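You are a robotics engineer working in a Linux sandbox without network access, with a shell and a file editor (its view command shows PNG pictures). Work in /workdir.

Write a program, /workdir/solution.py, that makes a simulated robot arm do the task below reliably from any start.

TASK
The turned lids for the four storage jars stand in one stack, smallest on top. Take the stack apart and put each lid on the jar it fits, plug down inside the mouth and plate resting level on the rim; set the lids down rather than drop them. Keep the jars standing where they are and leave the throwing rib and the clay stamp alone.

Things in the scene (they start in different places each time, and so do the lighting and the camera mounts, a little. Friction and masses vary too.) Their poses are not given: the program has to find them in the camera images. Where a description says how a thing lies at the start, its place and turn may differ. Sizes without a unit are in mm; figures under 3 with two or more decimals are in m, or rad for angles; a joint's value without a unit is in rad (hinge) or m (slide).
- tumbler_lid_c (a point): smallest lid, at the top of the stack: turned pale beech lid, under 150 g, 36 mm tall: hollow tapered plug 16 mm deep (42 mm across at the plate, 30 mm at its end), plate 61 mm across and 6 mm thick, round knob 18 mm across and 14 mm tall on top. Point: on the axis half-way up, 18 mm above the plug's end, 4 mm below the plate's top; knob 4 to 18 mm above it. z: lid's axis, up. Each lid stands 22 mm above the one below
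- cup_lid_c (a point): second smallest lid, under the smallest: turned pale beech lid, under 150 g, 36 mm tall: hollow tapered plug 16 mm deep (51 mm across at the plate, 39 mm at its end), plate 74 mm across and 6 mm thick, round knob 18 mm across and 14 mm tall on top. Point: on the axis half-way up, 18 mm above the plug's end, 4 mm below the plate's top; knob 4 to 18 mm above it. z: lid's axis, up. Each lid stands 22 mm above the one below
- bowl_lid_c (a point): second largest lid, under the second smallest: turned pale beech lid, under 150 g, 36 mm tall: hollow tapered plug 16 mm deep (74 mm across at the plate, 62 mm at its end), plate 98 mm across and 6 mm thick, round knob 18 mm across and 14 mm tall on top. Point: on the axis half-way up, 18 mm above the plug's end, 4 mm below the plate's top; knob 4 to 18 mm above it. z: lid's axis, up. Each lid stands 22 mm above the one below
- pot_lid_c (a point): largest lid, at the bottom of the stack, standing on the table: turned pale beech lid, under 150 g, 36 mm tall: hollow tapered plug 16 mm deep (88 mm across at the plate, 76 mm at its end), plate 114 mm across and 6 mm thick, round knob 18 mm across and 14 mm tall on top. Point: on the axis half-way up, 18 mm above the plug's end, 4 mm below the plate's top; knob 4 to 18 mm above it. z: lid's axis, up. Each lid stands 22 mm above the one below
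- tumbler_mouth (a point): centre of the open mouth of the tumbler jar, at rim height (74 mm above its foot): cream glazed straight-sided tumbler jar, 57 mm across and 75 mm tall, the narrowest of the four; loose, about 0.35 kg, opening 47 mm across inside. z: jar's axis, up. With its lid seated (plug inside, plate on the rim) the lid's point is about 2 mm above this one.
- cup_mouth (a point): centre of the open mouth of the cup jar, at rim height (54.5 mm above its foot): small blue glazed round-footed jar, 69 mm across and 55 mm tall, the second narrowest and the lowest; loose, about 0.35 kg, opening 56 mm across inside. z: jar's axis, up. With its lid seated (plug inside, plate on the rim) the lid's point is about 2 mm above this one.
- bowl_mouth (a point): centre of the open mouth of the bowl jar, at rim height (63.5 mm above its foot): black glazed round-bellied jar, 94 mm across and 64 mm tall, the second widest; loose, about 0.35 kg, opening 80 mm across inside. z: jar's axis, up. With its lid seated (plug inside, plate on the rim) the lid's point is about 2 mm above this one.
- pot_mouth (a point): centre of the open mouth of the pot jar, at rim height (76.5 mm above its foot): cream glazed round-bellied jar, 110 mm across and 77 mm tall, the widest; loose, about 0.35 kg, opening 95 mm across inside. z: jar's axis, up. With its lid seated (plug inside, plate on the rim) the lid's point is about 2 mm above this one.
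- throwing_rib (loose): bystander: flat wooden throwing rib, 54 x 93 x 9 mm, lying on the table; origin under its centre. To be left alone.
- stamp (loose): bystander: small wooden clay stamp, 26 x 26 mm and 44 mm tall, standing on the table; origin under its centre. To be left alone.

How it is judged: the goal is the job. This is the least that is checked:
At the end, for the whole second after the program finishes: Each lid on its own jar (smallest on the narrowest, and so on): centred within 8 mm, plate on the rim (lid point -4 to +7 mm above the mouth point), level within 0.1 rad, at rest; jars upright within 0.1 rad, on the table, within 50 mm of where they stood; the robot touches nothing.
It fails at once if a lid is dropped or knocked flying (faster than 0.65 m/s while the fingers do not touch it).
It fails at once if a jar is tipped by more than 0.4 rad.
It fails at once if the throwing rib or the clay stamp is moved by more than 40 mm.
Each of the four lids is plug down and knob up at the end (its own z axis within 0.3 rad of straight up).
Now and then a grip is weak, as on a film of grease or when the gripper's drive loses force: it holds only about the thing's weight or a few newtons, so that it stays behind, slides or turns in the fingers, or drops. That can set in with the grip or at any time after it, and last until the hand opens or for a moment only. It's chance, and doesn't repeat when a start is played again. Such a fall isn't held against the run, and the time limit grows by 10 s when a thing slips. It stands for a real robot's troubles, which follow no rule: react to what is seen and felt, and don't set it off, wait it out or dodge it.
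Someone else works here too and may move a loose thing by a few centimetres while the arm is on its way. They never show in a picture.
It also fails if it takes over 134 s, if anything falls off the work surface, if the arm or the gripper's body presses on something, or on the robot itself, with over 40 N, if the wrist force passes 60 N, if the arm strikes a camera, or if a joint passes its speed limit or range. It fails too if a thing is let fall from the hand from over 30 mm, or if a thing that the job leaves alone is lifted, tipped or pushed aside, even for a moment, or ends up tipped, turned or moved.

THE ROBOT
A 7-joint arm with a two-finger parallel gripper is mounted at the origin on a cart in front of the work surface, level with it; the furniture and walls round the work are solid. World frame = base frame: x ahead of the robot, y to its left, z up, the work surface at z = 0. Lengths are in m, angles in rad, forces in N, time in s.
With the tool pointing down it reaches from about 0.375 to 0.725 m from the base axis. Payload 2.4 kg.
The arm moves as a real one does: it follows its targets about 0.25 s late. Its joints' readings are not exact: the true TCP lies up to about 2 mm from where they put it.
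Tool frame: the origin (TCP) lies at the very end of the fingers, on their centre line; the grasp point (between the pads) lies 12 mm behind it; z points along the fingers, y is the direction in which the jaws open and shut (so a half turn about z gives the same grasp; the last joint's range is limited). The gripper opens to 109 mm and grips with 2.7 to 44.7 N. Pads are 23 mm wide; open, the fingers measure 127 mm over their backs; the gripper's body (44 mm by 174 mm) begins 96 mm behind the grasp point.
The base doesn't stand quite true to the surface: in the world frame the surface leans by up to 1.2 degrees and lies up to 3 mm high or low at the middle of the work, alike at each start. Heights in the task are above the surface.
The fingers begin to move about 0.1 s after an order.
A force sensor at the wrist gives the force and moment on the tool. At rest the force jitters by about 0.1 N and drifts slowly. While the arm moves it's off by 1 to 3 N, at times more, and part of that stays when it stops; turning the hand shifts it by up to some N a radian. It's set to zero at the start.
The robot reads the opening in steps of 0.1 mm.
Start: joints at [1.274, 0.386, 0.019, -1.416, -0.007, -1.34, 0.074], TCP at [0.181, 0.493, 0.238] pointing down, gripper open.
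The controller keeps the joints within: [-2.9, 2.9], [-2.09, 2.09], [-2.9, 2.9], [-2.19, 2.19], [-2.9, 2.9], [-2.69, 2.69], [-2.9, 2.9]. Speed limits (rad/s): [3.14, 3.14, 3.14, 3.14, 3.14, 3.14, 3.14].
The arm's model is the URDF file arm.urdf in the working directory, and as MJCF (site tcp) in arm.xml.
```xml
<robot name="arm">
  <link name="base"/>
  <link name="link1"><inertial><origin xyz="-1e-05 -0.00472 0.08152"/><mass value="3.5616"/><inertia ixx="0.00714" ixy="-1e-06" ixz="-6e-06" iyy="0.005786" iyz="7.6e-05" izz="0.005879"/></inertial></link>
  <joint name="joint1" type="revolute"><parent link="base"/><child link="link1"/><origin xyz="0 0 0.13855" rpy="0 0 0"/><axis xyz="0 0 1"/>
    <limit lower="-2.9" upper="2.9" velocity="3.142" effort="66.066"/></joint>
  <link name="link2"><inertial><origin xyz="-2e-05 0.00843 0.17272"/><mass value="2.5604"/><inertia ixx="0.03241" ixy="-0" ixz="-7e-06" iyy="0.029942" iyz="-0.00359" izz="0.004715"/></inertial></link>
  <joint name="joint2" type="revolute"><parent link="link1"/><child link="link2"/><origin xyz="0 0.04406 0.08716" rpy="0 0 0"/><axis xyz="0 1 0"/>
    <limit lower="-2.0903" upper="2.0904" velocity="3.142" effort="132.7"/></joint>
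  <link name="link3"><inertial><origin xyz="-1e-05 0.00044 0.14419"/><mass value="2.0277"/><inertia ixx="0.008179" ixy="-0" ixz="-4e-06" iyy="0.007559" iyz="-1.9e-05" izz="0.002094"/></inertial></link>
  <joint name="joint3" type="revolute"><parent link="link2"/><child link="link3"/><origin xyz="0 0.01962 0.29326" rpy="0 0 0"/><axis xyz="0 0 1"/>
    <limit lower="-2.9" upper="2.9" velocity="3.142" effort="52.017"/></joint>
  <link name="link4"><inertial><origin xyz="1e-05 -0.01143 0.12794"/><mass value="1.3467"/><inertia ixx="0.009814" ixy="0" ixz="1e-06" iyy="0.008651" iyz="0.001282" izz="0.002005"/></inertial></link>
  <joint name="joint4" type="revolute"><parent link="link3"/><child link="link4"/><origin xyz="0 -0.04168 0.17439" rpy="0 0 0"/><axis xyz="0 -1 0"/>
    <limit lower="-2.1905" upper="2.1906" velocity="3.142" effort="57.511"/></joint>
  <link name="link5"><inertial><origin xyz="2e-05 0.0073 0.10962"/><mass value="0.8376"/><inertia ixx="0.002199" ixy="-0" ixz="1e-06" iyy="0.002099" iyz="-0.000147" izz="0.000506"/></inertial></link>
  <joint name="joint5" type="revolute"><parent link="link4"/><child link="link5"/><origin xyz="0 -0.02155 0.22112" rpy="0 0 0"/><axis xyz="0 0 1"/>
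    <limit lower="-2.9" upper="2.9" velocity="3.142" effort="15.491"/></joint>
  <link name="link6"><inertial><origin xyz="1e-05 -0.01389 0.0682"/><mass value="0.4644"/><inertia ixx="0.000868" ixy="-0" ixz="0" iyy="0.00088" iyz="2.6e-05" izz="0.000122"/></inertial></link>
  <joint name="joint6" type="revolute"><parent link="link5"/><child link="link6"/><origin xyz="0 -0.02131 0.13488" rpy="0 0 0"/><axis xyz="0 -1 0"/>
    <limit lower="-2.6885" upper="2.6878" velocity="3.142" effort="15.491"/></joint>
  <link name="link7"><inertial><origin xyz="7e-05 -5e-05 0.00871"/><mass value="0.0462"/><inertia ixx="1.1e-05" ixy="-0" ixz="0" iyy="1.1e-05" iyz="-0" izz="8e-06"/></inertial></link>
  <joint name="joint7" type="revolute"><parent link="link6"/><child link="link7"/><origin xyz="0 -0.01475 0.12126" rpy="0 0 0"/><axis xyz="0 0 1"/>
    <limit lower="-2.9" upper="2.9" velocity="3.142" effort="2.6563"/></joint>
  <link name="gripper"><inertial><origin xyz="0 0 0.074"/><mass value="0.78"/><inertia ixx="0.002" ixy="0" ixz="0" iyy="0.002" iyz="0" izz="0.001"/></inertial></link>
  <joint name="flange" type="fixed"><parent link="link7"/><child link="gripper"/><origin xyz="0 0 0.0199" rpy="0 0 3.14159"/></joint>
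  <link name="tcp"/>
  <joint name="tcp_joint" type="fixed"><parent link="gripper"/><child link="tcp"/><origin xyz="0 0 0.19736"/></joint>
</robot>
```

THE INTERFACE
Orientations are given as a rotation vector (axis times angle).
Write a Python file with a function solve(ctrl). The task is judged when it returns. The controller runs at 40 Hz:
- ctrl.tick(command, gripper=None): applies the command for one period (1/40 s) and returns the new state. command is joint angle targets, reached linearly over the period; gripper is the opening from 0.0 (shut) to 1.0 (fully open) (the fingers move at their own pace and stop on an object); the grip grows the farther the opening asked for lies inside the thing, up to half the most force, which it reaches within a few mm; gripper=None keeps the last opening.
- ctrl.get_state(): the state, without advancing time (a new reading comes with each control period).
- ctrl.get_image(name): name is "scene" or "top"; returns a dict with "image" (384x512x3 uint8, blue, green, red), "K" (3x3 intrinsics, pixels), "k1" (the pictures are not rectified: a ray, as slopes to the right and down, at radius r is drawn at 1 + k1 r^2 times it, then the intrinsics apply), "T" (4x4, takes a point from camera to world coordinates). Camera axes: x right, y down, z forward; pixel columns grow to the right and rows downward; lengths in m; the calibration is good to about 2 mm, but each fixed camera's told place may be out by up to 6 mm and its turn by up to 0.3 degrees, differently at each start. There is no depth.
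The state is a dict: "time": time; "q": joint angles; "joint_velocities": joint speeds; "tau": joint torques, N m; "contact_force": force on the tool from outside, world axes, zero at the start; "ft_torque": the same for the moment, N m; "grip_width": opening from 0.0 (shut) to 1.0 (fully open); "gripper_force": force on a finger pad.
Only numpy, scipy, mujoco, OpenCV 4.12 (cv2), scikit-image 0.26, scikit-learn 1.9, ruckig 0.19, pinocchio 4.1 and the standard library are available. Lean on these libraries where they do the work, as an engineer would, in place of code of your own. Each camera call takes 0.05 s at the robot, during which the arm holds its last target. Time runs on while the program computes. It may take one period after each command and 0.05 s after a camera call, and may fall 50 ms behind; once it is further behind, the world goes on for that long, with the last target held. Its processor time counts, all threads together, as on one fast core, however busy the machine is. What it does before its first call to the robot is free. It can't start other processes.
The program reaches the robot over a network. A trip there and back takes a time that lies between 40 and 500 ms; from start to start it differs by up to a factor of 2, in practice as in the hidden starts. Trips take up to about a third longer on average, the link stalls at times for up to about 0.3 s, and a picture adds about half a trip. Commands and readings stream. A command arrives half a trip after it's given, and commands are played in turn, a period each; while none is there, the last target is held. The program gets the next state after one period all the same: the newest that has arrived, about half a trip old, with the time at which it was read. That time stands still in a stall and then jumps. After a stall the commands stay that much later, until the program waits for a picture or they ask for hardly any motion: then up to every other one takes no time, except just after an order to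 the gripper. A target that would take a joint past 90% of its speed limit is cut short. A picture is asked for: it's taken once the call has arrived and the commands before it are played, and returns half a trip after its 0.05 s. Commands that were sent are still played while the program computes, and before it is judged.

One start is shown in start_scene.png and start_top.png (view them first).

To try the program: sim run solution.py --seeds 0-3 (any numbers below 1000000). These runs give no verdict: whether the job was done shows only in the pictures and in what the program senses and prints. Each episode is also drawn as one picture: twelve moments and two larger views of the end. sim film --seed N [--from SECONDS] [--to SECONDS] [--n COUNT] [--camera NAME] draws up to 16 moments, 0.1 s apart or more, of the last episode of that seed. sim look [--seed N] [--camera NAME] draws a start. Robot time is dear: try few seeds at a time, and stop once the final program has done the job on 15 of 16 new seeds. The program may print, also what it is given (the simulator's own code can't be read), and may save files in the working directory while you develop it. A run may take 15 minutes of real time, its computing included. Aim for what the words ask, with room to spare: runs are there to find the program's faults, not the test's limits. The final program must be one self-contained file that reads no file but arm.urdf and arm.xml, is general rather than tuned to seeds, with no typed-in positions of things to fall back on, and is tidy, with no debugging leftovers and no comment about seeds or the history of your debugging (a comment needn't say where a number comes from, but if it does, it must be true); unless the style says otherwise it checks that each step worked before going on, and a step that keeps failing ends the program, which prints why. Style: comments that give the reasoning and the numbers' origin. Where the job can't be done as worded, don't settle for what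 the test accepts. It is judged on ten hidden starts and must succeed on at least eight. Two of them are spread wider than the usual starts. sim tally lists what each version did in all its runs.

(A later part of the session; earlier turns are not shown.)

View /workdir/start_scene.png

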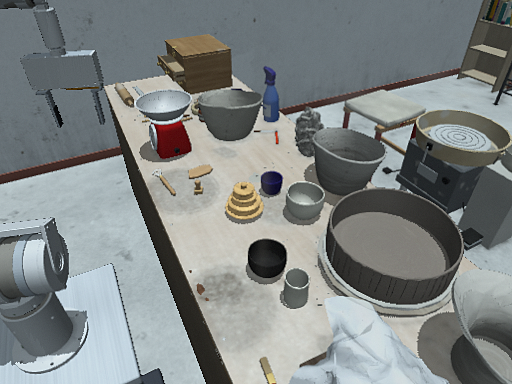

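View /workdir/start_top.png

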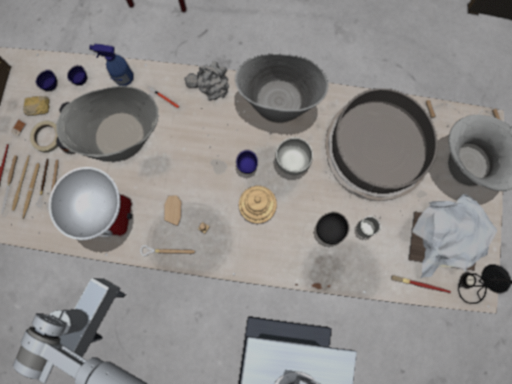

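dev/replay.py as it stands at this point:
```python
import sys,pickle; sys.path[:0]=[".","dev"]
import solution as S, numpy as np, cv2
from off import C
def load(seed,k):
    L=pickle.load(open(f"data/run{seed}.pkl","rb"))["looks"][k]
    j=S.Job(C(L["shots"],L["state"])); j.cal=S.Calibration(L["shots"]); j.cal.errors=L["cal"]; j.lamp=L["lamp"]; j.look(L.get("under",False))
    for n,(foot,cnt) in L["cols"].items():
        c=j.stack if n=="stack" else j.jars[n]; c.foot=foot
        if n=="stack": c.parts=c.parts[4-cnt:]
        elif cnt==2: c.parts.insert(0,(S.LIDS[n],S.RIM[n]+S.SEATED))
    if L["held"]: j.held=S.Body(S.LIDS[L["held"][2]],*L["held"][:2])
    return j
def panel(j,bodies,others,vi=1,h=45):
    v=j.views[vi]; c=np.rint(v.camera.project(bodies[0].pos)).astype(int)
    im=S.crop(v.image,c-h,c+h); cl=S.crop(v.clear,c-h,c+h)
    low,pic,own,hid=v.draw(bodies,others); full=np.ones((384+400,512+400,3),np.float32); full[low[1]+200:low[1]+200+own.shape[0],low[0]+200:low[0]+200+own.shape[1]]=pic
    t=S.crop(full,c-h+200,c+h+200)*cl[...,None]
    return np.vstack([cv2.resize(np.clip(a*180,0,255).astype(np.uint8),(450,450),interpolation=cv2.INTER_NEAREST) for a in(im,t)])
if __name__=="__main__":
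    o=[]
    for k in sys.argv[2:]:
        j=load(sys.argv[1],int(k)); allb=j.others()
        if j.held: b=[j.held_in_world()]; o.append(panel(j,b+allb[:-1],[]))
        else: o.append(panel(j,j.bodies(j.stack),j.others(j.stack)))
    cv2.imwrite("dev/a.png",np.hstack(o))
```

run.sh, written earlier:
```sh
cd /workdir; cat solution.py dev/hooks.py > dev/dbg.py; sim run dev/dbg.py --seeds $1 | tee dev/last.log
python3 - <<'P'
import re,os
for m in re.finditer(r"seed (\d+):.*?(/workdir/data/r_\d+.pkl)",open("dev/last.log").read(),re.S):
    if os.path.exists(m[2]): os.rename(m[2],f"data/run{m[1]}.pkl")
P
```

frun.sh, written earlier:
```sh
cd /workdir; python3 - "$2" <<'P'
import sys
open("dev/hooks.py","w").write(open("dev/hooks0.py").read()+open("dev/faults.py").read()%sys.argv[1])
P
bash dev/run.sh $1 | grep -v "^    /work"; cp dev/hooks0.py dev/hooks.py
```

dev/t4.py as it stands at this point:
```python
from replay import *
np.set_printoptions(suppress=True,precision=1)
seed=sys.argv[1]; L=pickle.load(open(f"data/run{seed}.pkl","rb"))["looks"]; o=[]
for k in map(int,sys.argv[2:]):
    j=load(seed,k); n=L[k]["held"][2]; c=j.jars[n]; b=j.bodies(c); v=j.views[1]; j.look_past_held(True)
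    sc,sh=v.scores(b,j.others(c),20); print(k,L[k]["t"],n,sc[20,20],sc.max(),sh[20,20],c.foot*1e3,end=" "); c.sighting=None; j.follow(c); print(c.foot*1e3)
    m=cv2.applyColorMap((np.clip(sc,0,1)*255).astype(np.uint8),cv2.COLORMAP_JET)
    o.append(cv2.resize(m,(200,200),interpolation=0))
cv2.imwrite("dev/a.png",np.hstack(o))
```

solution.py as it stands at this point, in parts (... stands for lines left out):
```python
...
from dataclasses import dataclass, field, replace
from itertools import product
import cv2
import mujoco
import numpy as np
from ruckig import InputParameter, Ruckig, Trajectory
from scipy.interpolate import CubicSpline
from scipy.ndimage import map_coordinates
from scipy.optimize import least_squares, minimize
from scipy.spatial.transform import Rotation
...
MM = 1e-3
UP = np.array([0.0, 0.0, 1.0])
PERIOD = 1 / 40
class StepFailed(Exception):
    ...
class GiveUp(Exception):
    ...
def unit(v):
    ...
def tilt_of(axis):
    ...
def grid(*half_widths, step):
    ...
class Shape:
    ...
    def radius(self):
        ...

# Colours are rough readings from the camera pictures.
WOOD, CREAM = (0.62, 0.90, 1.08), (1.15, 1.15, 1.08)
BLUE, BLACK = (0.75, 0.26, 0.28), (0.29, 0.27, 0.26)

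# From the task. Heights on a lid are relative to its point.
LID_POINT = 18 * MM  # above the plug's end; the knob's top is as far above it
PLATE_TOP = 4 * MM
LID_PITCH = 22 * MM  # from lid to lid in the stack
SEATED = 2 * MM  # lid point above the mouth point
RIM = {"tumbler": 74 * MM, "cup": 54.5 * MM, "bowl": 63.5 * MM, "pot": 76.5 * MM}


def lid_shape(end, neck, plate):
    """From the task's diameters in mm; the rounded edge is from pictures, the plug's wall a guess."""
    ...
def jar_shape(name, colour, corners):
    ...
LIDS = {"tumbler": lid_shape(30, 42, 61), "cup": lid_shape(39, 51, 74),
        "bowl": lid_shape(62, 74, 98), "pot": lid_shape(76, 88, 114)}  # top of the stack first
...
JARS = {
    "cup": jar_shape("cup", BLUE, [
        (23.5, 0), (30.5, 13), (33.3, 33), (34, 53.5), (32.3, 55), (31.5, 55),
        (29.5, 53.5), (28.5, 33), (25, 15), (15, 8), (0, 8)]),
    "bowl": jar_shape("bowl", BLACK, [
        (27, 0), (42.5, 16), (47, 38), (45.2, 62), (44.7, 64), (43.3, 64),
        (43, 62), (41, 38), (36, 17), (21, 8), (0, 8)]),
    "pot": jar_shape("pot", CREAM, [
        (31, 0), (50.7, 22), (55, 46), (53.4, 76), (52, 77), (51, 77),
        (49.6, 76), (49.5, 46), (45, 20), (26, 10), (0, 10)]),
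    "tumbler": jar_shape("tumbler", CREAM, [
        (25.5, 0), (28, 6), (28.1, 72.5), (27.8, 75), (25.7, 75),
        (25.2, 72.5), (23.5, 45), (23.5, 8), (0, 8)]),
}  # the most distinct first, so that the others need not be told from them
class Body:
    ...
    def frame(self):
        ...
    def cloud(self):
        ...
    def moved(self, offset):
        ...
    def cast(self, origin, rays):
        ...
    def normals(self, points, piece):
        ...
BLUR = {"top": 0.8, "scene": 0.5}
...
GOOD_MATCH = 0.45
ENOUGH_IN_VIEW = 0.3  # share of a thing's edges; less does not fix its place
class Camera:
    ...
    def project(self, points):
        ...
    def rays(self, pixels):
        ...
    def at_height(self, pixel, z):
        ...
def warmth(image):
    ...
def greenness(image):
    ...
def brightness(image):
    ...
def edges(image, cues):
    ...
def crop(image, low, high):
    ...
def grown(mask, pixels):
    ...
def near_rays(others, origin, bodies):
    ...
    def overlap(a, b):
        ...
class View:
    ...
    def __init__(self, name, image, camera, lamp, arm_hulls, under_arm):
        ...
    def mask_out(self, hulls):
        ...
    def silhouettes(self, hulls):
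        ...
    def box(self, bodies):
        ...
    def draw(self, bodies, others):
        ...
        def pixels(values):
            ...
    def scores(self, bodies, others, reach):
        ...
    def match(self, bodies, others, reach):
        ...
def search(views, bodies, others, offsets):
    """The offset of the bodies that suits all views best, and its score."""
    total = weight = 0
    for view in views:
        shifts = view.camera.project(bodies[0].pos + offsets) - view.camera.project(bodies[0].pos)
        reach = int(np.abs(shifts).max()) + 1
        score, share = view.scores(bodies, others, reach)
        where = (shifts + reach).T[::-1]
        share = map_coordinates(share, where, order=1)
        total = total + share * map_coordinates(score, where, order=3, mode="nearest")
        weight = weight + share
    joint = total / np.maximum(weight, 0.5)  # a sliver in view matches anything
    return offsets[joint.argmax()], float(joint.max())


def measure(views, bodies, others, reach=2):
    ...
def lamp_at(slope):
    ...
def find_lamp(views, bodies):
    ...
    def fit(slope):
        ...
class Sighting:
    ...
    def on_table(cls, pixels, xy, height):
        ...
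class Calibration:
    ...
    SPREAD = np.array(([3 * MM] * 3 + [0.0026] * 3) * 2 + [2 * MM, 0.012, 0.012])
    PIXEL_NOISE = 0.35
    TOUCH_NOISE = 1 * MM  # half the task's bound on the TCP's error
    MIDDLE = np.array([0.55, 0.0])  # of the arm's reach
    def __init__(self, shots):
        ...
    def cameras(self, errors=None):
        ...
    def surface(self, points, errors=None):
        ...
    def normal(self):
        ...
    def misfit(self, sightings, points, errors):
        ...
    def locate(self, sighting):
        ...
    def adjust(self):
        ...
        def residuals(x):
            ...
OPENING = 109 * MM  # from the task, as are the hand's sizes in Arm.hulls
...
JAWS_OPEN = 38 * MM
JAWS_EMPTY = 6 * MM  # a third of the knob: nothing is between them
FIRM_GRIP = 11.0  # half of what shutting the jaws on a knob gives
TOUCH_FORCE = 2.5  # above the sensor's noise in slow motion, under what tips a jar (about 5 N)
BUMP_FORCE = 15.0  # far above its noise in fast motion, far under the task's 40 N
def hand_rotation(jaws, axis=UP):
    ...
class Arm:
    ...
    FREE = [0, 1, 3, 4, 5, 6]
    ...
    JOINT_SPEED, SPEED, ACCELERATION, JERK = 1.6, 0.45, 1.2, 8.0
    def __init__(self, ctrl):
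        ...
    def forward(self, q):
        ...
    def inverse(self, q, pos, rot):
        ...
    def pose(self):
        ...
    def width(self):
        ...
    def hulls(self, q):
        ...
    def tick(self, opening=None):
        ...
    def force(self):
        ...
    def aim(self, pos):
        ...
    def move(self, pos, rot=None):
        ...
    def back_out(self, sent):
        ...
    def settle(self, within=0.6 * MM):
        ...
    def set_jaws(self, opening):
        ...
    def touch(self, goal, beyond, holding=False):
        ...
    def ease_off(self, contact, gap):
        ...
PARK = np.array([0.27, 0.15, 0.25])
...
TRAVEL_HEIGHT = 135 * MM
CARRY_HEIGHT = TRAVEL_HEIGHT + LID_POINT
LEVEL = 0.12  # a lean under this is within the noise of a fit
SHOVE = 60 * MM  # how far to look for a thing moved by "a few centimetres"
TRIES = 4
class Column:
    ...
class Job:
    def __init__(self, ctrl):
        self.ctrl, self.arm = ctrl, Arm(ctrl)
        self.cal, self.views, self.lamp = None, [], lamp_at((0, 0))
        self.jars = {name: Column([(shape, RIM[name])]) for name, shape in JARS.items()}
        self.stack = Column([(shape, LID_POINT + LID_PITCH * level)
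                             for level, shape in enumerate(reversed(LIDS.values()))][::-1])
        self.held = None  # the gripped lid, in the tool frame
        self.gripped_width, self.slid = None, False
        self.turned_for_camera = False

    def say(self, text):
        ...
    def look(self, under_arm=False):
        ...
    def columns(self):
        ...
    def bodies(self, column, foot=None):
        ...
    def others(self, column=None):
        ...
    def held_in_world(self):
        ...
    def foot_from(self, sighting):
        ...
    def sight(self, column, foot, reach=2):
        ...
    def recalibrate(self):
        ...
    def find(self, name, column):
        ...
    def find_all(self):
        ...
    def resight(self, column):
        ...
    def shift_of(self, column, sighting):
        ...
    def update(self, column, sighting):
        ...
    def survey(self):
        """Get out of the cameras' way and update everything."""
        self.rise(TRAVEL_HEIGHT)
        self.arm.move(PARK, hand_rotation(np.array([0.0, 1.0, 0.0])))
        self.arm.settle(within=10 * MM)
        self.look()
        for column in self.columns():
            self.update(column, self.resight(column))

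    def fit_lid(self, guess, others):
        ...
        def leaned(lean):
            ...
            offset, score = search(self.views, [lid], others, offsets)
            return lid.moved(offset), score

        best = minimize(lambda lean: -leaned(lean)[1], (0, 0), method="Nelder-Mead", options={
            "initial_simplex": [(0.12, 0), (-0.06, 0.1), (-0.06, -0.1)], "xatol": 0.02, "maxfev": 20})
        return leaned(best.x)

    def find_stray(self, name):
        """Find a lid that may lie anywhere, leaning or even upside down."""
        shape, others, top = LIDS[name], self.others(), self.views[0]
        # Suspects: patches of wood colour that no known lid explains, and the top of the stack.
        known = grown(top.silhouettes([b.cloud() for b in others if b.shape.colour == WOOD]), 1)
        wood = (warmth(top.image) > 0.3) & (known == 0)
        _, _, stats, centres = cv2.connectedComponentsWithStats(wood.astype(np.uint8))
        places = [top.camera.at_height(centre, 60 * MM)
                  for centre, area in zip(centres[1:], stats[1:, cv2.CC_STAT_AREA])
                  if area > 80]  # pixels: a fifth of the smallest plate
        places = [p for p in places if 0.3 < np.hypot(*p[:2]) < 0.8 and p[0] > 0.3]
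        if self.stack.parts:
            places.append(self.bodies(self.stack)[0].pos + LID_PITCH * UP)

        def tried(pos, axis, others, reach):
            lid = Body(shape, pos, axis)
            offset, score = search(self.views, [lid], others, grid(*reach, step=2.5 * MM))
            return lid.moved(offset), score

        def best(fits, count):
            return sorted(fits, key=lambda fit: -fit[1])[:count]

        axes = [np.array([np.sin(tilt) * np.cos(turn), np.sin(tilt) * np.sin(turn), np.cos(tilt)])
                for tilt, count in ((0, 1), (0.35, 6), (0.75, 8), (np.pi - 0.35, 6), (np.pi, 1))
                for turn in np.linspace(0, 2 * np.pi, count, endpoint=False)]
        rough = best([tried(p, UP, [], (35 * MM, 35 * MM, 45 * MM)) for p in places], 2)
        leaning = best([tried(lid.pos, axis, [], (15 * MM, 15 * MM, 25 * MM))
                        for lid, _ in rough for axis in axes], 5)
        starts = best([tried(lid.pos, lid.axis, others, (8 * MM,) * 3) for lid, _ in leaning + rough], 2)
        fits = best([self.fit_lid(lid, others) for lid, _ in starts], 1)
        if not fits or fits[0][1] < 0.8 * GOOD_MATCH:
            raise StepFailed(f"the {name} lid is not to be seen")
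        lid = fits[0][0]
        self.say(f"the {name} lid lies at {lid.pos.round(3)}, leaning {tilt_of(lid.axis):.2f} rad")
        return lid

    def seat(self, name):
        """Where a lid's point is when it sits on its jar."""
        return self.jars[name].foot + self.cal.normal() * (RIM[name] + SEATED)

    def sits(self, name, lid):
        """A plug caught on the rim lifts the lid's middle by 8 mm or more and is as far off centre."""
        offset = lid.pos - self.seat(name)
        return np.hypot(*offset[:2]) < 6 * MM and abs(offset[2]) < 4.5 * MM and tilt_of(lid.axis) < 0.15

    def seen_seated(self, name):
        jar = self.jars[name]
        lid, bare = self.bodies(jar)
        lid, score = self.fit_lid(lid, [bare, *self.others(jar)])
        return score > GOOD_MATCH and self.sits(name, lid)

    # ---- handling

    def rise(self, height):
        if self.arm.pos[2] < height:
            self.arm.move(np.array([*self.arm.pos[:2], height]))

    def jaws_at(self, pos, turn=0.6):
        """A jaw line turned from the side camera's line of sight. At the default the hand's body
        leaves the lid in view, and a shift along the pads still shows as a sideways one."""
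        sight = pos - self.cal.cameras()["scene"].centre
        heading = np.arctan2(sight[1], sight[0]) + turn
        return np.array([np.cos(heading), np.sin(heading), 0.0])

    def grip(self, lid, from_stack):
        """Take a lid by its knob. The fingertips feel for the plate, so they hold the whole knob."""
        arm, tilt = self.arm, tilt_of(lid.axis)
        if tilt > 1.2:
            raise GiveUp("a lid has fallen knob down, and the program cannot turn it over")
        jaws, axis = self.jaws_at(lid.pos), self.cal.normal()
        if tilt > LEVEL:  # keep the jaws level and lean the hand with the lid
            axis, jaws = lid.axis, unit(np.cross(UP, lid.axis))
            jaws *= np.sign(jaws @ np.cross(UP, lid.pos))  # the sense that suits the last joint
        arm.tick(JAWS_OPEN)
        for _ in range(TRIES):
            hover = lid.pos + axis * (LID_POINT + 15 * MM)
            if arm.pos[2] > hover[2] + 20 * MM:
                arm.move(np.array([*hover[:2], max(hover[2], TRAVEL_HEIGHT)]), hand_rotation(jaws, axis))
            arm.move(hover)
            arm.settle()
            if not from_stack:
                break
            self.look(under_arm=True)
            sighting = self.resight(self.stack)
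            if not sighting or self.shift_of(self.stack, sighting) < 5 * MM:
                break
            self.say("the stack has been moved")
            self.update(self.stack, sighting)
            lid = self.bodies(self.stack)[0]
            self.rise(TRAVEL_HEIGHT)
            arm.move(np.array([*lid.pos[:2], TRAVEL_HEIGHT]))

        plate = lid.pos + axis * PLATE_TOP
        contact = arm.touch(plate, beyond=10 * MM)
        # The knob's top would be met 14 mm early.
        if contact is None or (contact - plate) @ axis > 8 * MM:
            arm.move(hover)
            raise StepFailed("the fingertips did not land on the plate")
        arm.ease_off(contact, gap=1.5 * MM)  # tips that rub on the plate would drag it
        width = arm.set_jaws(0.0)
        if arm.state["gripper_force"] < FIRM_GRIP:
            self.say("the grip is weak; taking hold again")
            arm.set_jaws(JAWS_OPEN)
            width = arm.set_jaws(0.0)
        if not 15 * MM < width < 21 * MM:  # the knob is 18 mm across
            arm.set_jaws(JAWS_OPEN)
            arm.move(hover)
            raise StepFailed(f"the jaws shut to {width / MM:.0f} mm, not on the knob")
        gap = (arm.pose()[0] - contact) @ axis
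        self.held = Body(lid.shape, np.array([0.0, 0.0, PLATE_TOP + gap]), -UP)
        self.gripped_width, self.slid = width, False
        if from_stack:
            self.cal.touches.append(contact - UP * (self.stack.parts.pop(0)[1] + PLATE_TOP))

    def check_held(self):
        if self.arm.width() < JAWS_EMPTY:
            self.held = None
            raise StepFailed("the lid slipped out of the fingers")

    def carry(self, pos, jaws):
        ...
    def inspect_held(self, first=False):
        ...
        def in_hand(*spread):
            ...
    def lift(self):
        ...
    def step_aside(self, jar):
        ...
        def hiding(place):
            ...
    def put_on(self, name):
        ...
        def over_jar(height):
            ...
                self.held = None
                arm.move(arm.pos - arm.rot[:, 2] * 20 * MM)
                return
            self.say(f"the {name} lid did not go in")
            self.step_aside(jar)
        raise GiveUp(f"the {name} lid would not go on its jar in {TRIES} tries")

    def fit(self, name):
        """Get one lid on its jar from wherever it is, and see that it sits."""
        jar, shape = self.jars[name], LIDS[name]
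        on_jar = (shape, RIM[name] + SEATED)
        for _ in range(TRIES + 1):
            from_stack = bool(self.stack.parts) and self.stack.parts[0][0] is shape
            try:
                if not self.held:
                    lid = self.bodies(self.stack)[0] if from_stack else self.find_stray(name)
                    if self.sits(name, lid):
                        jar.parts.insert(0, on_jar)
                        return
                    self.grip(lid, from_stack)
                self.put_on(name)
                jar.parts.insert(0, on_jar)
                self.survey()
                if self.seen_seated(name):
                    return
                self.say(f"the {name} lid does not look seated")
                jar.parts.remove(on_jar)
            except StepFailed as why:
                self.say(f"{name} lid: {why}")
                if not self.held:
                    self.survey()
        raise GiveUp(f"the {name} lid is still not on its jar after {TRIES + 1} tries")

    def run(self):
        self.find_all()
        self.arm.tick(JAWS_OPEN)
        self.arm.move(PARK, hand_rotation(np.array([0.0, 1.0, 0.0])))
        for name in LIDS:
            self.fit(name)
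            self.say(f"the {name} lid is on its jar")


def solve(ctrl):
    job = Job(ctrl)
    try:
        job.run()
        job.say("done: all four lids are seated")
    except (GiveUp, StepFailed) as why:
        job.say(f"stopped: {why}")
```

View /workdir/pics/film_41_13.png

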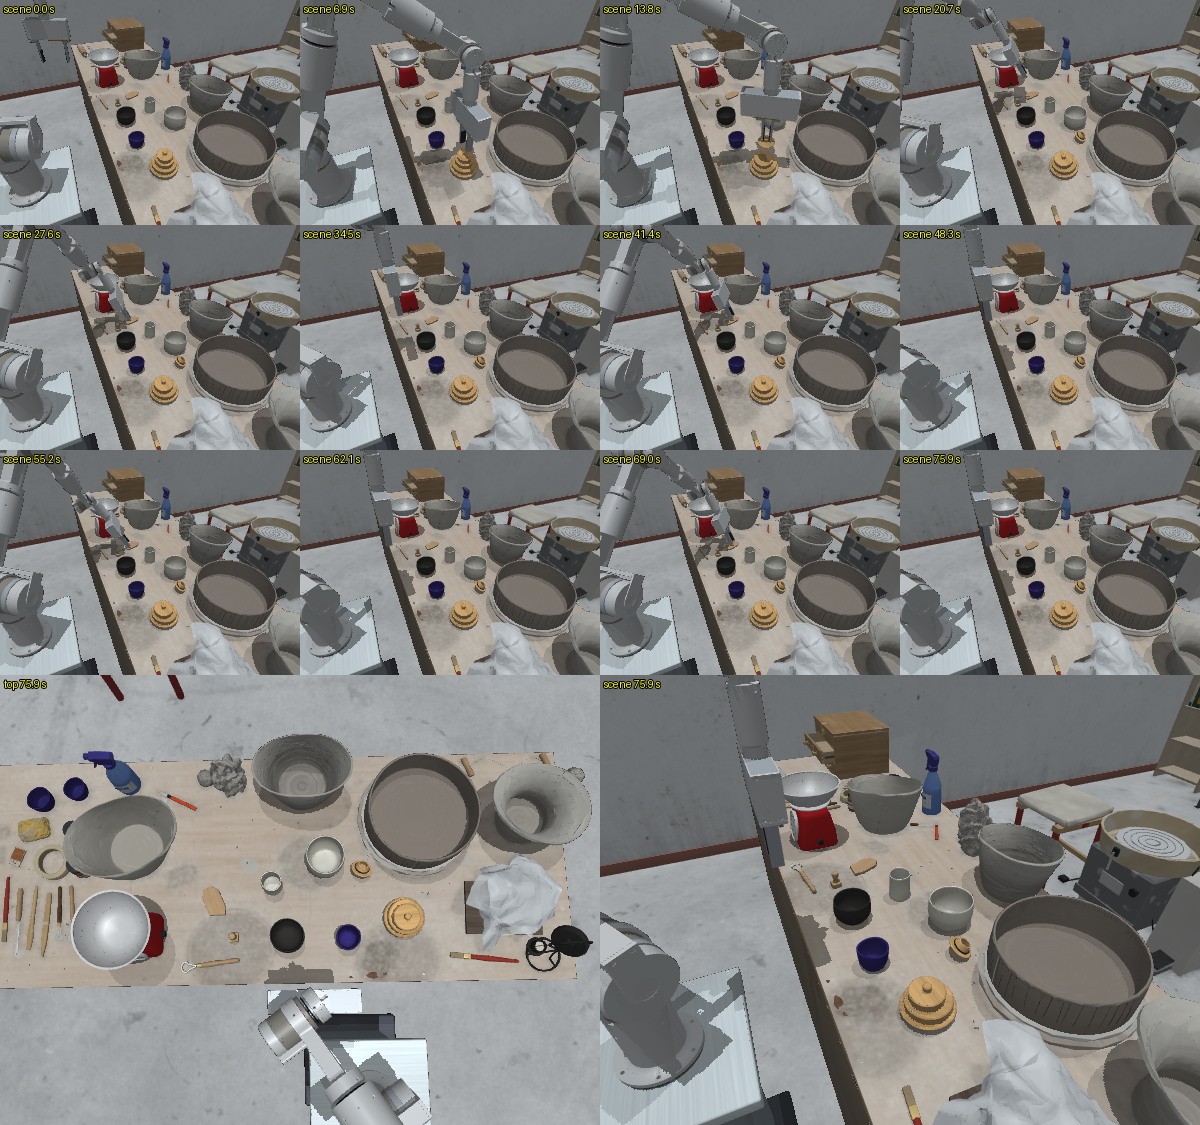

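```bash
cd /workdir; python3 - <<'E'
s=open("solution.py").read()
def rep(a,b):
    global s
    assert s.count(a)==1,(s.count(a),a)
    s=s.replace(a,b)
rep('''    return offsets[joint.argmax()], float(joint.max())''','''    best = (joint - np.linalg.norm(offsets, axis=1)).argmax()  # 0.001 a mm: of equals take the nearest
    return offsets[best], float(joint[best])''')
a=s.index("    def find_stray("); b=s.index("    def seat(self")
s=s[:a]+'''    def unexplained_wood(self):
        """Pixels of the top view that have the colour of wood and belong to no known lid."""
        top = self.views[0]
        lids = top.silhouettes([b.cloud() for b in self.others() if b.shape.colour == WOOD])
        return (warmth(top.image) > 0.3) & (grown(lids, 1) == 0)

    def find_stray(self, name):
        """Find a lid that may lie anywhere, leaning or even upside down."""
        # Suspects: the top of the stack, and wood that was not there at the start (as the rib was).
        fresh = self.unexplained_wood() & (grown(self.other_wood, 2) == 0)
        _, _, stats, centres = cv2.connectedComponentsWithStats(fresh.astype(np.uint8))
        places = [self.views[0].camera.at_height(centre, 60 * MM)
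                  for centre, area in zip(centres[1:], stats[1:, cv2.CC_STAT_AREA])
                  if area > 60]  # pixels: a sixth of the smallest plate
        places = [p for p in places if 0.3 < p[0] and np.hypot(*p[:2]) < 0.8]
        if self.stack.parts:
            places.append(self.bodies(self.stack)[0].pos + LID_PITCH * UP)

        def tried(pos, axis, others, reach):
            lid = Body(LIDS[name], pos, axis)
            offset, score = search(self.views, [lid], others, grid(*reach, step=2.5 * MM))
            return lid.moved(offset), score

        def best(fits, count):
            return sorted(fits, key=lambda fit: -fit[1])[:count]

        # Coarse to fine; the neighbours, which are slow to draw, join in for the last steps.
        axes = [np.array([np.sin(tilt) * np.cos(turn), np.sin(tilt) * np.sin(turn), np.cos(tilt)])
                for tilt, count in ((0, 1), (0.35, 6), (0.75, 10), (np.pi - 0.45, 8), (np.pi, 1))
                for turn in np.linspace(0, 2 * np.pi, count, endpoint=False)]
        others, starts = self.others(), []
        for lid, _ in best([tried(p, UP, [], (35 * MM, 35 * MM, 45 * MM)) for p in places], 2):
            leaning = best([tried(lid.pos, axis, [], (15 * MM, 15 * MM, 25 * MM)) for axis in axes], 4)
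            starts += [tried(b.pos, b.axis, others, (8 * MM,) * 3) for b, _ in [*leaning, (lid, 0)]]
        fits = best([self.fit_lid(lid, others) for lid, _ in best(starts, 2)], 1)
        if not fits or fits[0][1] < GOOD_MATCH:
            raise StepFailed("it is not to be seen")
        lid = fits[0][0]
        self.say(f"the {name} lid lies at {np.rint(lid.pos / MM)} mm, leaning {tilt_of(lid.axis):.2f} rad")
        return lid

'''+s[b:]
a=s.index("    def grip(self"); b=s.index("    def check_held(")
s=s[:a]+'''    def hover_over(self, point, rot):
        """Bring the open fingers to 15 mm above a knob, given the point 7 mm below its middle."""
        hover = point - rot[:, 2] * 29 * MM
        self.rise(TRAVEL_HEIGHT)
        self.arm.move(np.array([*hover[:2], max(hover[2], TRAVEL_HEIGHT)]), rot)
        self.arm.move(hover)
        self.arm.settle()

    def approach_stack(self):
        """Hover over the top lid, following it if someone moves it; gives the lid."""
        for _ in range(TRIES):
            lid = self.bodies(self.stack)[0]
            self.hover_over(lid.pos + lid.axis * PLATE_TOP, hand_rotation(self.jaws_at(lid.pos), lid.axis))
            self.look(under_arm=True)
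            sighting = self.resight(self.stack)
            if not sighting or self.shift_of(self.stack, sighting) < 5 * MM:
                return lid
            self.say("the stack has been moved")
            self.update(self.stack, sighting)
        raise StepFailed("the stack does not stay in one place")

    def approach_stray(self, lid):
        """Hover over a fallen lid; gives the lid as the hand will take it."""
        tilt = tilt_of(lid.axis)
        if tilt > 1.2:
            raise GiveUp("a lid has fallen knob down, and this program cannot turn it over")
        if tilt < LEVEL:
            lid = replace(lid, axis=self.cal.normal())
            jaws, axis = self.jaws_at(lid.pos), lid.axis
        else:
            # The jaws stay level. Leaning up to 0.45 rad, the hand's body still passes over the jars.
            jaws = unit(np.cross(UP, lid.axis))
            axis = Rotation.from_rotvec(min(tilt, 0.45) * jaws).apply(UP)
            jaws = jaws * np.copysign(1, jaws @ np.cross(UP, lid.pos))  # the sense that suits joint 7
        self.hover_over(lid.pos + lid.axis * KNOB_MIDDLE - axis * (KNOB_MIDDLE - PLATE_TOP),
                        hand_rotation(jaws, axis))
        return lid

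    def grip(self, lid):
        """From the hover, take a lid by its knob. The fingertips feel for the plate, so that
        they hold the whole knob; gives the height at which they met it."""
        arm, hover, axis = self.arm, self.arm.pos, -self.arm.rot[:, 2]
        # If the lid leans more than the hand, a corner of the 23 mm pads meets the plate first.
        askew = np.arccos(min(axis @ lid.axis, 1))
        goal = hover + axis * ((lid.pos + lid.axis * PLATE_TOP - hover) @ lid.axis / np.cos(askew)
                               + 11.5 * MM * np.tan(askew))
        contact = arm.touch(goal, beyond=10 * MM)
        if contact is None or (contact - goal) @ axis > 8 * MM:  # the knob's top is met 14 mm early
            arm.move(hover)
            raise StepFailed("the fingertips did not land on the plate")
        arm.ease_off(contact, gap=1.5 * MM)  # tips that rub on the plate would drag it
        for _ in range(TRIES):
            width = arm.set_jaws(0.0)
            on_knob = 15 * MM < width < 21 * MM  # it is 18 mm across
            if on_knob and arm.state["gripper_force"] > FIRM_GRIP:
                point = lid.pos + axis * ((contact - goal) @ axis)
                self.held = Body(lid.shape, (point - arm.pose()[0]) @ arm.rot * (1, 0, 1), lid.axis @ arm.rot)
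                self.gripped_width, self.slid = width, tilt_of(lid.axis) > LEVEL
                return contact
            arm.set_jaws(JAWS_OPEN)
            if not on_knob:
                break
            self.say("the grip is weak; taking hold again")
        arm.move(hover)
        raise StepFailed(f"no firm hold on the knob (jaws at {width / MM:.0f} mm)")

'''+s[b:]
a=s.index("    def fit(self, name)"); b=s.index("def solve(")
s=s[:a]+'''    def fit(self, name):
        """Get one lid on its jar from wherever it is, and see that it sits."""
        jar, on_jar = self.jars[name], (LIDS[name], RIM[name] + SEATED)
        for _ in range(TRIES + 1):
            try:
                if self.held:
                    pass  # a bump broke off the last try; go on with the lid in hand
                elif self.stack.parts and self.stack.parts[0][0] is LIDS[name]:
                    contact = self.grip(self.approach_stack())
                    _, height = self.stack.parts.pop(0)
                    self.cal.touches.append(contact - UP * (height + PLATE_TOP))
                else:
                    lid = self.find_stray(name)
                    if self.sits(name, lid):
                        jar.parts.insert(0, on_jar)
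                        return
                    self.grip(self.approach_stray(lid))
                self.put_on(name)
                jar.parts.insert(0, on_jar)
                self.survey()
                if self.confirm_seated(name):
                    return
            except StepFailed as why:
                self.say(f"{name} lid: {why}")
                if not self.held:
                    self.survey()
        raise GiveUp(f"the {name} lid is still not on its jar after {TRIES + 1} tries")

    def run(self):
        self.find_all()
        self.other_wood = self.unexplained_wood()
        self.park()
        for name in LIDS:
            self.fit(name)
            self.say(f"the {name} lid is on its jar")
        for name in list(LIDS)[:-1]:  # later work may have upset an earlier lid
            if not self.confirm_seated(name):
                self.fit(name)


'''+s[b:]
rep('''    def seen_seated(self, name):
        jar = self.jars[name]
        lid, bare = self.bodies(jar)
        lid, score = self.fit_lid(lid, [bare, *self.others(jar)])
        return score > GOOD_MATCH and self.sits(name, lid)
''','''    def confirm_seated(self, name):
        """Check a lid in the last survey; one that does not sit counts as fallen from then on."""
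        jar = self.jars[name]
        lid, bare = self.bodies(jar)
        lid, score = self.fit_lid(lid, [bare, *self.others(jar)])
        if score > GOOD_MATCH and self.sits(name, lid):
            return True
        self.say(f"the {name} lid does not look seated")
        jar.parts.pop(0)
        self.update(jar, self.resight(jar))
        return False
''')
rep('''        self.rise(TRAVEL_HEIGHT)
        self.arm.move(PARK, hand_rotation(np.array([0.0, 1.0, 0.0])))
        self.arm.settle(within=10 * MM)''','''        self.park()
        self.arm.settle(within=10 * MM)''')
rep('''    def jaws_at(self''','''    def park(self):
        self.rise(TRAVEL_HEIGHT)
        self.arm.tick(JAWS_OPEN)
        self.arm.move(PARK, hand_rotation(np.array([0.0, 1.0, 0.0])))

    def jaws_at(self''')
rep('''PLATE_TOP = 4 * MM
''','''PLATE_TOP, KNOB_MIDDLE = 4 * MM, 11 * MM
''')
rep('''        self.held = None  # the''','''        self.other_wood = None  # where the top view showed wood other than lids at the start
        self.held = None  # the''')
open("solution.py","w").write(s)
E
cat > dev/t8.py <<'E'
from replay import *
import time
np.set_printoptions(suppress=True,precision=2)
seed,name=sys.argv[1:3]; j0=load(seed,0); 
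L=pickle.load(open(f"data/run{seed}.pkl","rb"))["looks"]; print([(k,round(l["t"]),l["under"]) for k,l in enumerate(L)])
for n,(foot,cnt) in L[1]["cols"].items(): (j0.stack if n=="stack" else j0.jars[n]).foot=foot
j0.cal.errors=L[1]["cal"]; j0.look(); ow=j0.unexplained_wood(); o=[]
f=S.Job.fit_lid
def g(j,a,b): r=f(j,a,b); print("  fit",r[0].pos*1e3,r[0].axis,r[1]); return r
S.Job.fit_lid=g
for k in map(int,sys.argv[3:]):
    j=load(seed,k); j.other_wood=ow; t=time.process_time(); lid=j.find_stray(name); print(time.process_time()-t)
    o+=[panel(j,[lid]+j.others(),[],v,30) for v in(0,1)]
cv2.imwrite("dev/a.png",np.hstack(o))
E
OMP_NUM_THREADS=1 python3 dev/t8.py 13 tumbler 3
```

View /workdir/dev/a.png

```text
[(0, 0, False), (1, 8, True), (2, 14, True), (3, 17, False), (4, 32, False), (5, 46, False), (6, 60, False), (7, 74, False)]
  fit [622.85   3.52  21.5 ] [-0.41  0.21 -0.89] 0.8204011595039709
  fit [623.85   4.02  19.5 ] [-0.41  0.21 -0.89] 0.8197189545806542
  17.4 s  the tumbler lid lies at [623.   4.  22.] mm, leaning 2.66 rad
2.9382329270000005
```

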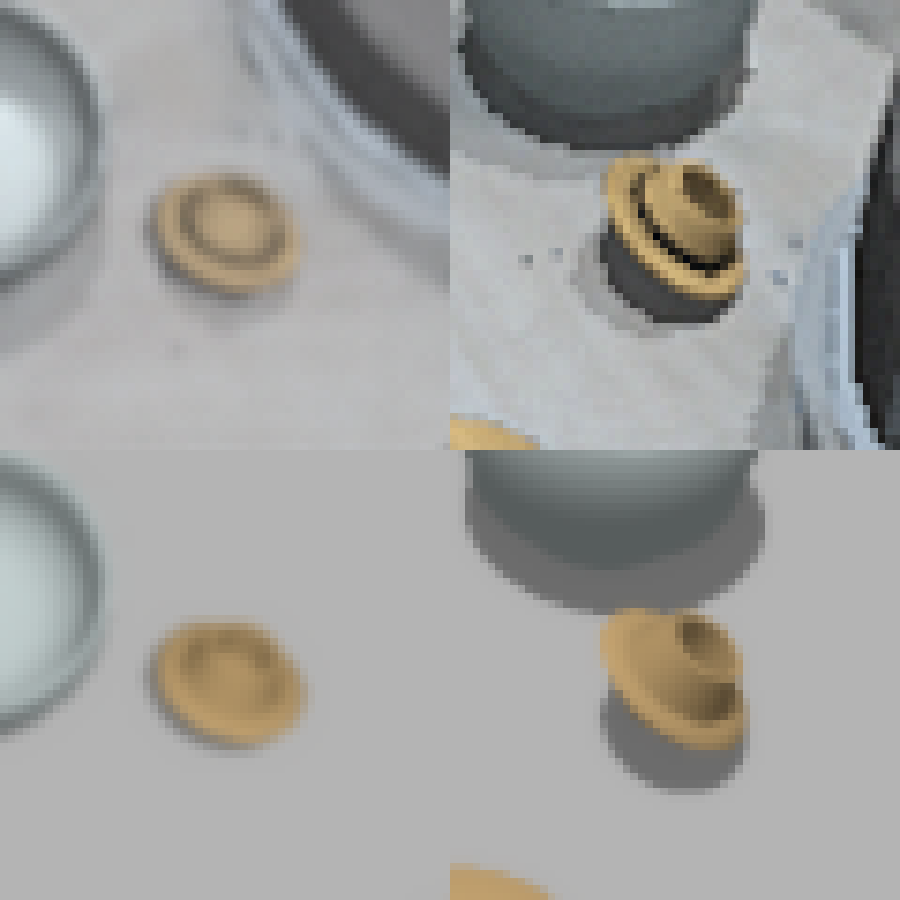

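```bash
cd /workdir; bash dev/frun.sh 14 '{("drop","tumbler"):("from",.004),("drop","cup"):("to",.008),("drop","pot"):("from",.12)}' | grep -v "resight stack U"; bash dev/frun.sh 15 '{("drop","tumbler"):("from",.13),("drop","bowl"):("from",.03),("drop","pot"):("to",.04)}'| grep -v "resight stack U"
```

```text
seed 14: ran (123.2 s, 15.74 s of it while the program computed)
  peaks (forces smoothed over 0.04 s; joint_speed as a share of its limit): {'wrist_N': 10.44, 'joint_speed': 0.47}
  printed:
          10.3 touch pick [ 0.1 -0.3 -0.1] F [-0.2  0.2  3.4]
          14.4 held [ 1.2 -0.   6.3] ax -0.00 [0.9] plane [-0.1 12.6 -1.4]
       >>> 14.4 let go [540.6 -29.5 159.4]
      15.9 s  tumbler lid: the lid slipped out of the fingers
          fit_lid [ 0.  1. -1.] tilt 0.73 sc 0.66
          fit_lid [0. 0. 1.] tilt 0.76 sc 0.64
      17.9 s  the tumbler lid lies at [509. -47.  63.] mm, leaning 0.73 rad
          24.7 touch pick [1.3 0.5 3.3] F [0.2 0.1 3.8]
      27.3 s  tumbler lid: no firm hold on the knob (jaws at 0 mm)
          fit_lid [-1.  0.  0.] tilt 0.04 sc 0.81
          fit_lid [-1.  0.  0.] tilt 0.04 sc 0.81
      30.1 s  the tumbler lid lies at [564.  -8.  84.] mm, leaning 0.04 rad
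          36.7 touch pick [ 0.5 -0.2 -0.3] F [-0.   0.6  3.1]
          41.2 held [-3.  -0.   5.9] ax 0.00 [0.97, 0.88, 0.85, 0.81, 0.75] plane [-0.2 12.2 -3.8]
          resight tumbler U [0.7 0.9 0.1] ['scene']
          43.8 touch held [-0.1 -0.1  2.1] F [-0.7  0.4  3.1]
          fit_lid [0. 0. 0.] tilt 0.04 sc 0.89
      47.4 s  the tumbler lid is on its jar
          53.0 touch pick [ 0.1 -0.2  0.3] F [-0.1  0.3  2.9]
       >>> 57.4 let go [637.3 223.9 160. ]
      58.8 s  cup lid: the lid slipped out of the fingers
          resight cup  None None
          fit_lid [ 1.  0. -1.] tilt 0.03 sc 0.87
          fit_lid [ 1.  0. -1.] tilt 0.03 sc 0.87
      61.6 s  the cup lid lies at [636. 229.  57.] mm, leaning 0.03 rad
          69.2 touch pick [ 0.  -0.   0.1] F [-0.6  0.1  3.5]
          74.0 held [-0.1 -0.   6. ] ax -0.00 [0.94, 0.84, 0.81, 0.75, 0.73] plane [ 0.3 15.9 -2.1]
          resight cup U [-0.1 -1.1 -0.1] ['scene']
          76.8 touch held [ 0.1 -0.  -0.9] F [-1.2 -0.3  3.1]
          fit_lid [0. 0. 0.] tilt 0.06 sc 0.88
      80.7 s  the cup lid is on its jar
          86.8 touch pick [-0.  -0.2  0.1] F [0.  0.2 3.7]
          92.4 held [-0.4 -0.   5.4] ax -0.00 [0.95, 0.83, 0.8, 0.66, 0.62] plane [ 0.3 15.1 -3.4]
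          resight bowl U [-0.9 -0.8 -0. ] ['scene']
          95.2 touch held [ 0.  -0.1  1.1] F [-1.1  0.5  3.8]
          fit_lid [0. 0. 0.] tilt 0.02 sc 0.90
      98.9 s  the bowl lid is on its jar
          105.2 touch pick [-0.  -0.1  0.3] F [-0.4  0.3  4. ]
       >>> 109.1 let go [489.4  73.9 158.4]
     110.1 s  pot lid: the lid slipped out of the fingers
          resight pot  None None
          fit_lid [-1.  8.  5.] tilt 1.12 sc 0.74
          fit_lid [-9.  8.  0.] tilt 1.11 sc 0.74
     112.2 s  the pot lid lies at [437. 186.  48.] mm, leaning 1.11 rad
          117.6 touch pick [ 1.  -1.3  3.2] F [-0.2 -0.1  3.5]
     120.4 s  pot lid: the arm cannot reach [0.4 0.2 0.2]
     120.9 s  pot lid: the arm cannot reach [0.4 0.2 0.2]
     121.3 s  pot lid: the arm cannot reach [0.4 0.2 0.2]
     121.7 s  pot lid: the arm cannot reach [0.4 0.2 0.2]
     121.7 s  stopped: the pot lid is still not on its jar after 5 tries
seed 14 drawn, picture: /workdir/pics/film_42_14.png
1 run
seed 15: ran (104.19 s, 17.23 s of it while the program computed)
  peaks (forces smoothed over 0.04 s; joint_speed as a share of its limit): {'wrist_N': 8.98, 'joint_speed': 0.47}
  printed:
          9.6 touch pick [ 0.3 -0.2 -0.1] F [-0.2 -0.5  3.7]
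          13.9 held [-1.2 -0.   6.2] ax -0.00 [0.98] plane [-0.6  8.  -0.6]
       >>> 14.9 let go [ 501.7 -100.1  160.6]
      15.7 s  tumbler lid: the lid slipped out of the fingers
          resight tumbler  None None
          fit_lid [-1. -1.  1.] tilt 0.56 sc 0.84
          fit_lid [ 0.  1. -1.] tilt 0.53 sc 0.84
      18.3 s  the tumbler lid lies at [ 483. -212.   84.] mm, leaning 0.56 rad
          25.8 touch pick [ 0.1 -0.6  1.3] F [-0.8 -1.8  3.9]
          31.0 held [-0.1 -0.   5.8] ax -0.00 [0.98, 0.87, 0.93, 0.76, 0.85] plane [-0.6  7.9 -0.7]
          resight tumbler U [-0.4  0.3  0. ] ['scene']
          33.7 touch held [-0.4 -0.1  5.2] F [ 0.1 -1.1  3.4]
          resight tumbler  [ 1.   2.3 -0. ] ['top', 'scene']
          fit_lid [0. 0. 0.] tilt 0.01 sc 0.87
      37.3 s  the tumbler lid is on its jar
          43.2 touch pick [ 0.2 -0.2  0.2] F [ 0.2 -0.5  3.8]
          48.1 held [-4. -0.  6.] ax -0.00 [0.97, 0.87, 0.83, 0.75, 0.73] plane [-0.6  7.1 -2.9]
          resight cup U [-0.1 -0.2 -0.1] ['scene']
          51.0 touch held [-0.2 -0.   1.3] F [ 0.1 -0.4  2.7]
          fit_lid [0. 0. 1.] tilt 0.06 sc 0.89
      54.9 s  the cup lid is on its jar
          60.7 touch pick [ 0.1 -0.2  0.4] F [ 0.1 -0.1  4.4]
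       >>> 63.5 let go [524.7  64.6 158.8]
      64.4 s  bowl lid: the lid slipped out of the fingers
          fit_lid [ 0. -1.  0.] tilt 0.04 sc 0.88
          fit_lid [ 0. -1.  0.] tilt 0.04 sc 0.88
      66.8 s  the bowl lid lies at [547. 146.  65.] mm, leaning 0.04 rad
          74.6 touch pick [-0.  -0.8 -0.3] F [ 0.4 -1.3  5.1]
          79.0 held [-1.5 -0.   6.1] ax -0.00 [0.98, 0.77, 0.73, 0.64, 0.7] plane [-0.2 11.9 -2.7]
          resight bowl U [-1.2 -5.1  0.1] ['scene']
          81.7 touch held [-0.1 -0.   0.5] F [-0.3 -0.2  2.9]
          fit_lid [0. 0. 0.] tilt 0.02 sc 0.89
      85.1 s  the bowl lid is on its jar
          91.2 touch pick [ 0.  -0.2  0.4] F [0.1 0.1 4.2]
       >>> 94.7 let go [527.5 334.6 161.3]
      96.2 s  pot lid: the lid slipped out of the fingers
          resight pot  None None
          fit_lid [ 0. -1.  0.] tilt 0.01 sc 0.87
          fit_lid [ 0. -1.  0.] tilt 0.01 sc 0.87
      98.6 s  the pot lid lies at [526. 370.  78.] mm, leaning 0.01 rad
      98.6 s  the pot lid is on its jar
          fit_lid [0. 0. 0.] tilt 0.03 sc 0.87
          fit_lid [0. 0. 1.] tilt 0.06 sc 0.89
          fit_lid [0. 0. 0.] tilt 0.02 sc 0.88
      98.6 s  done: all four lids are seated
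seed 15 drawn, picture: /workdir/pics/film_43_15.png
1 run
```

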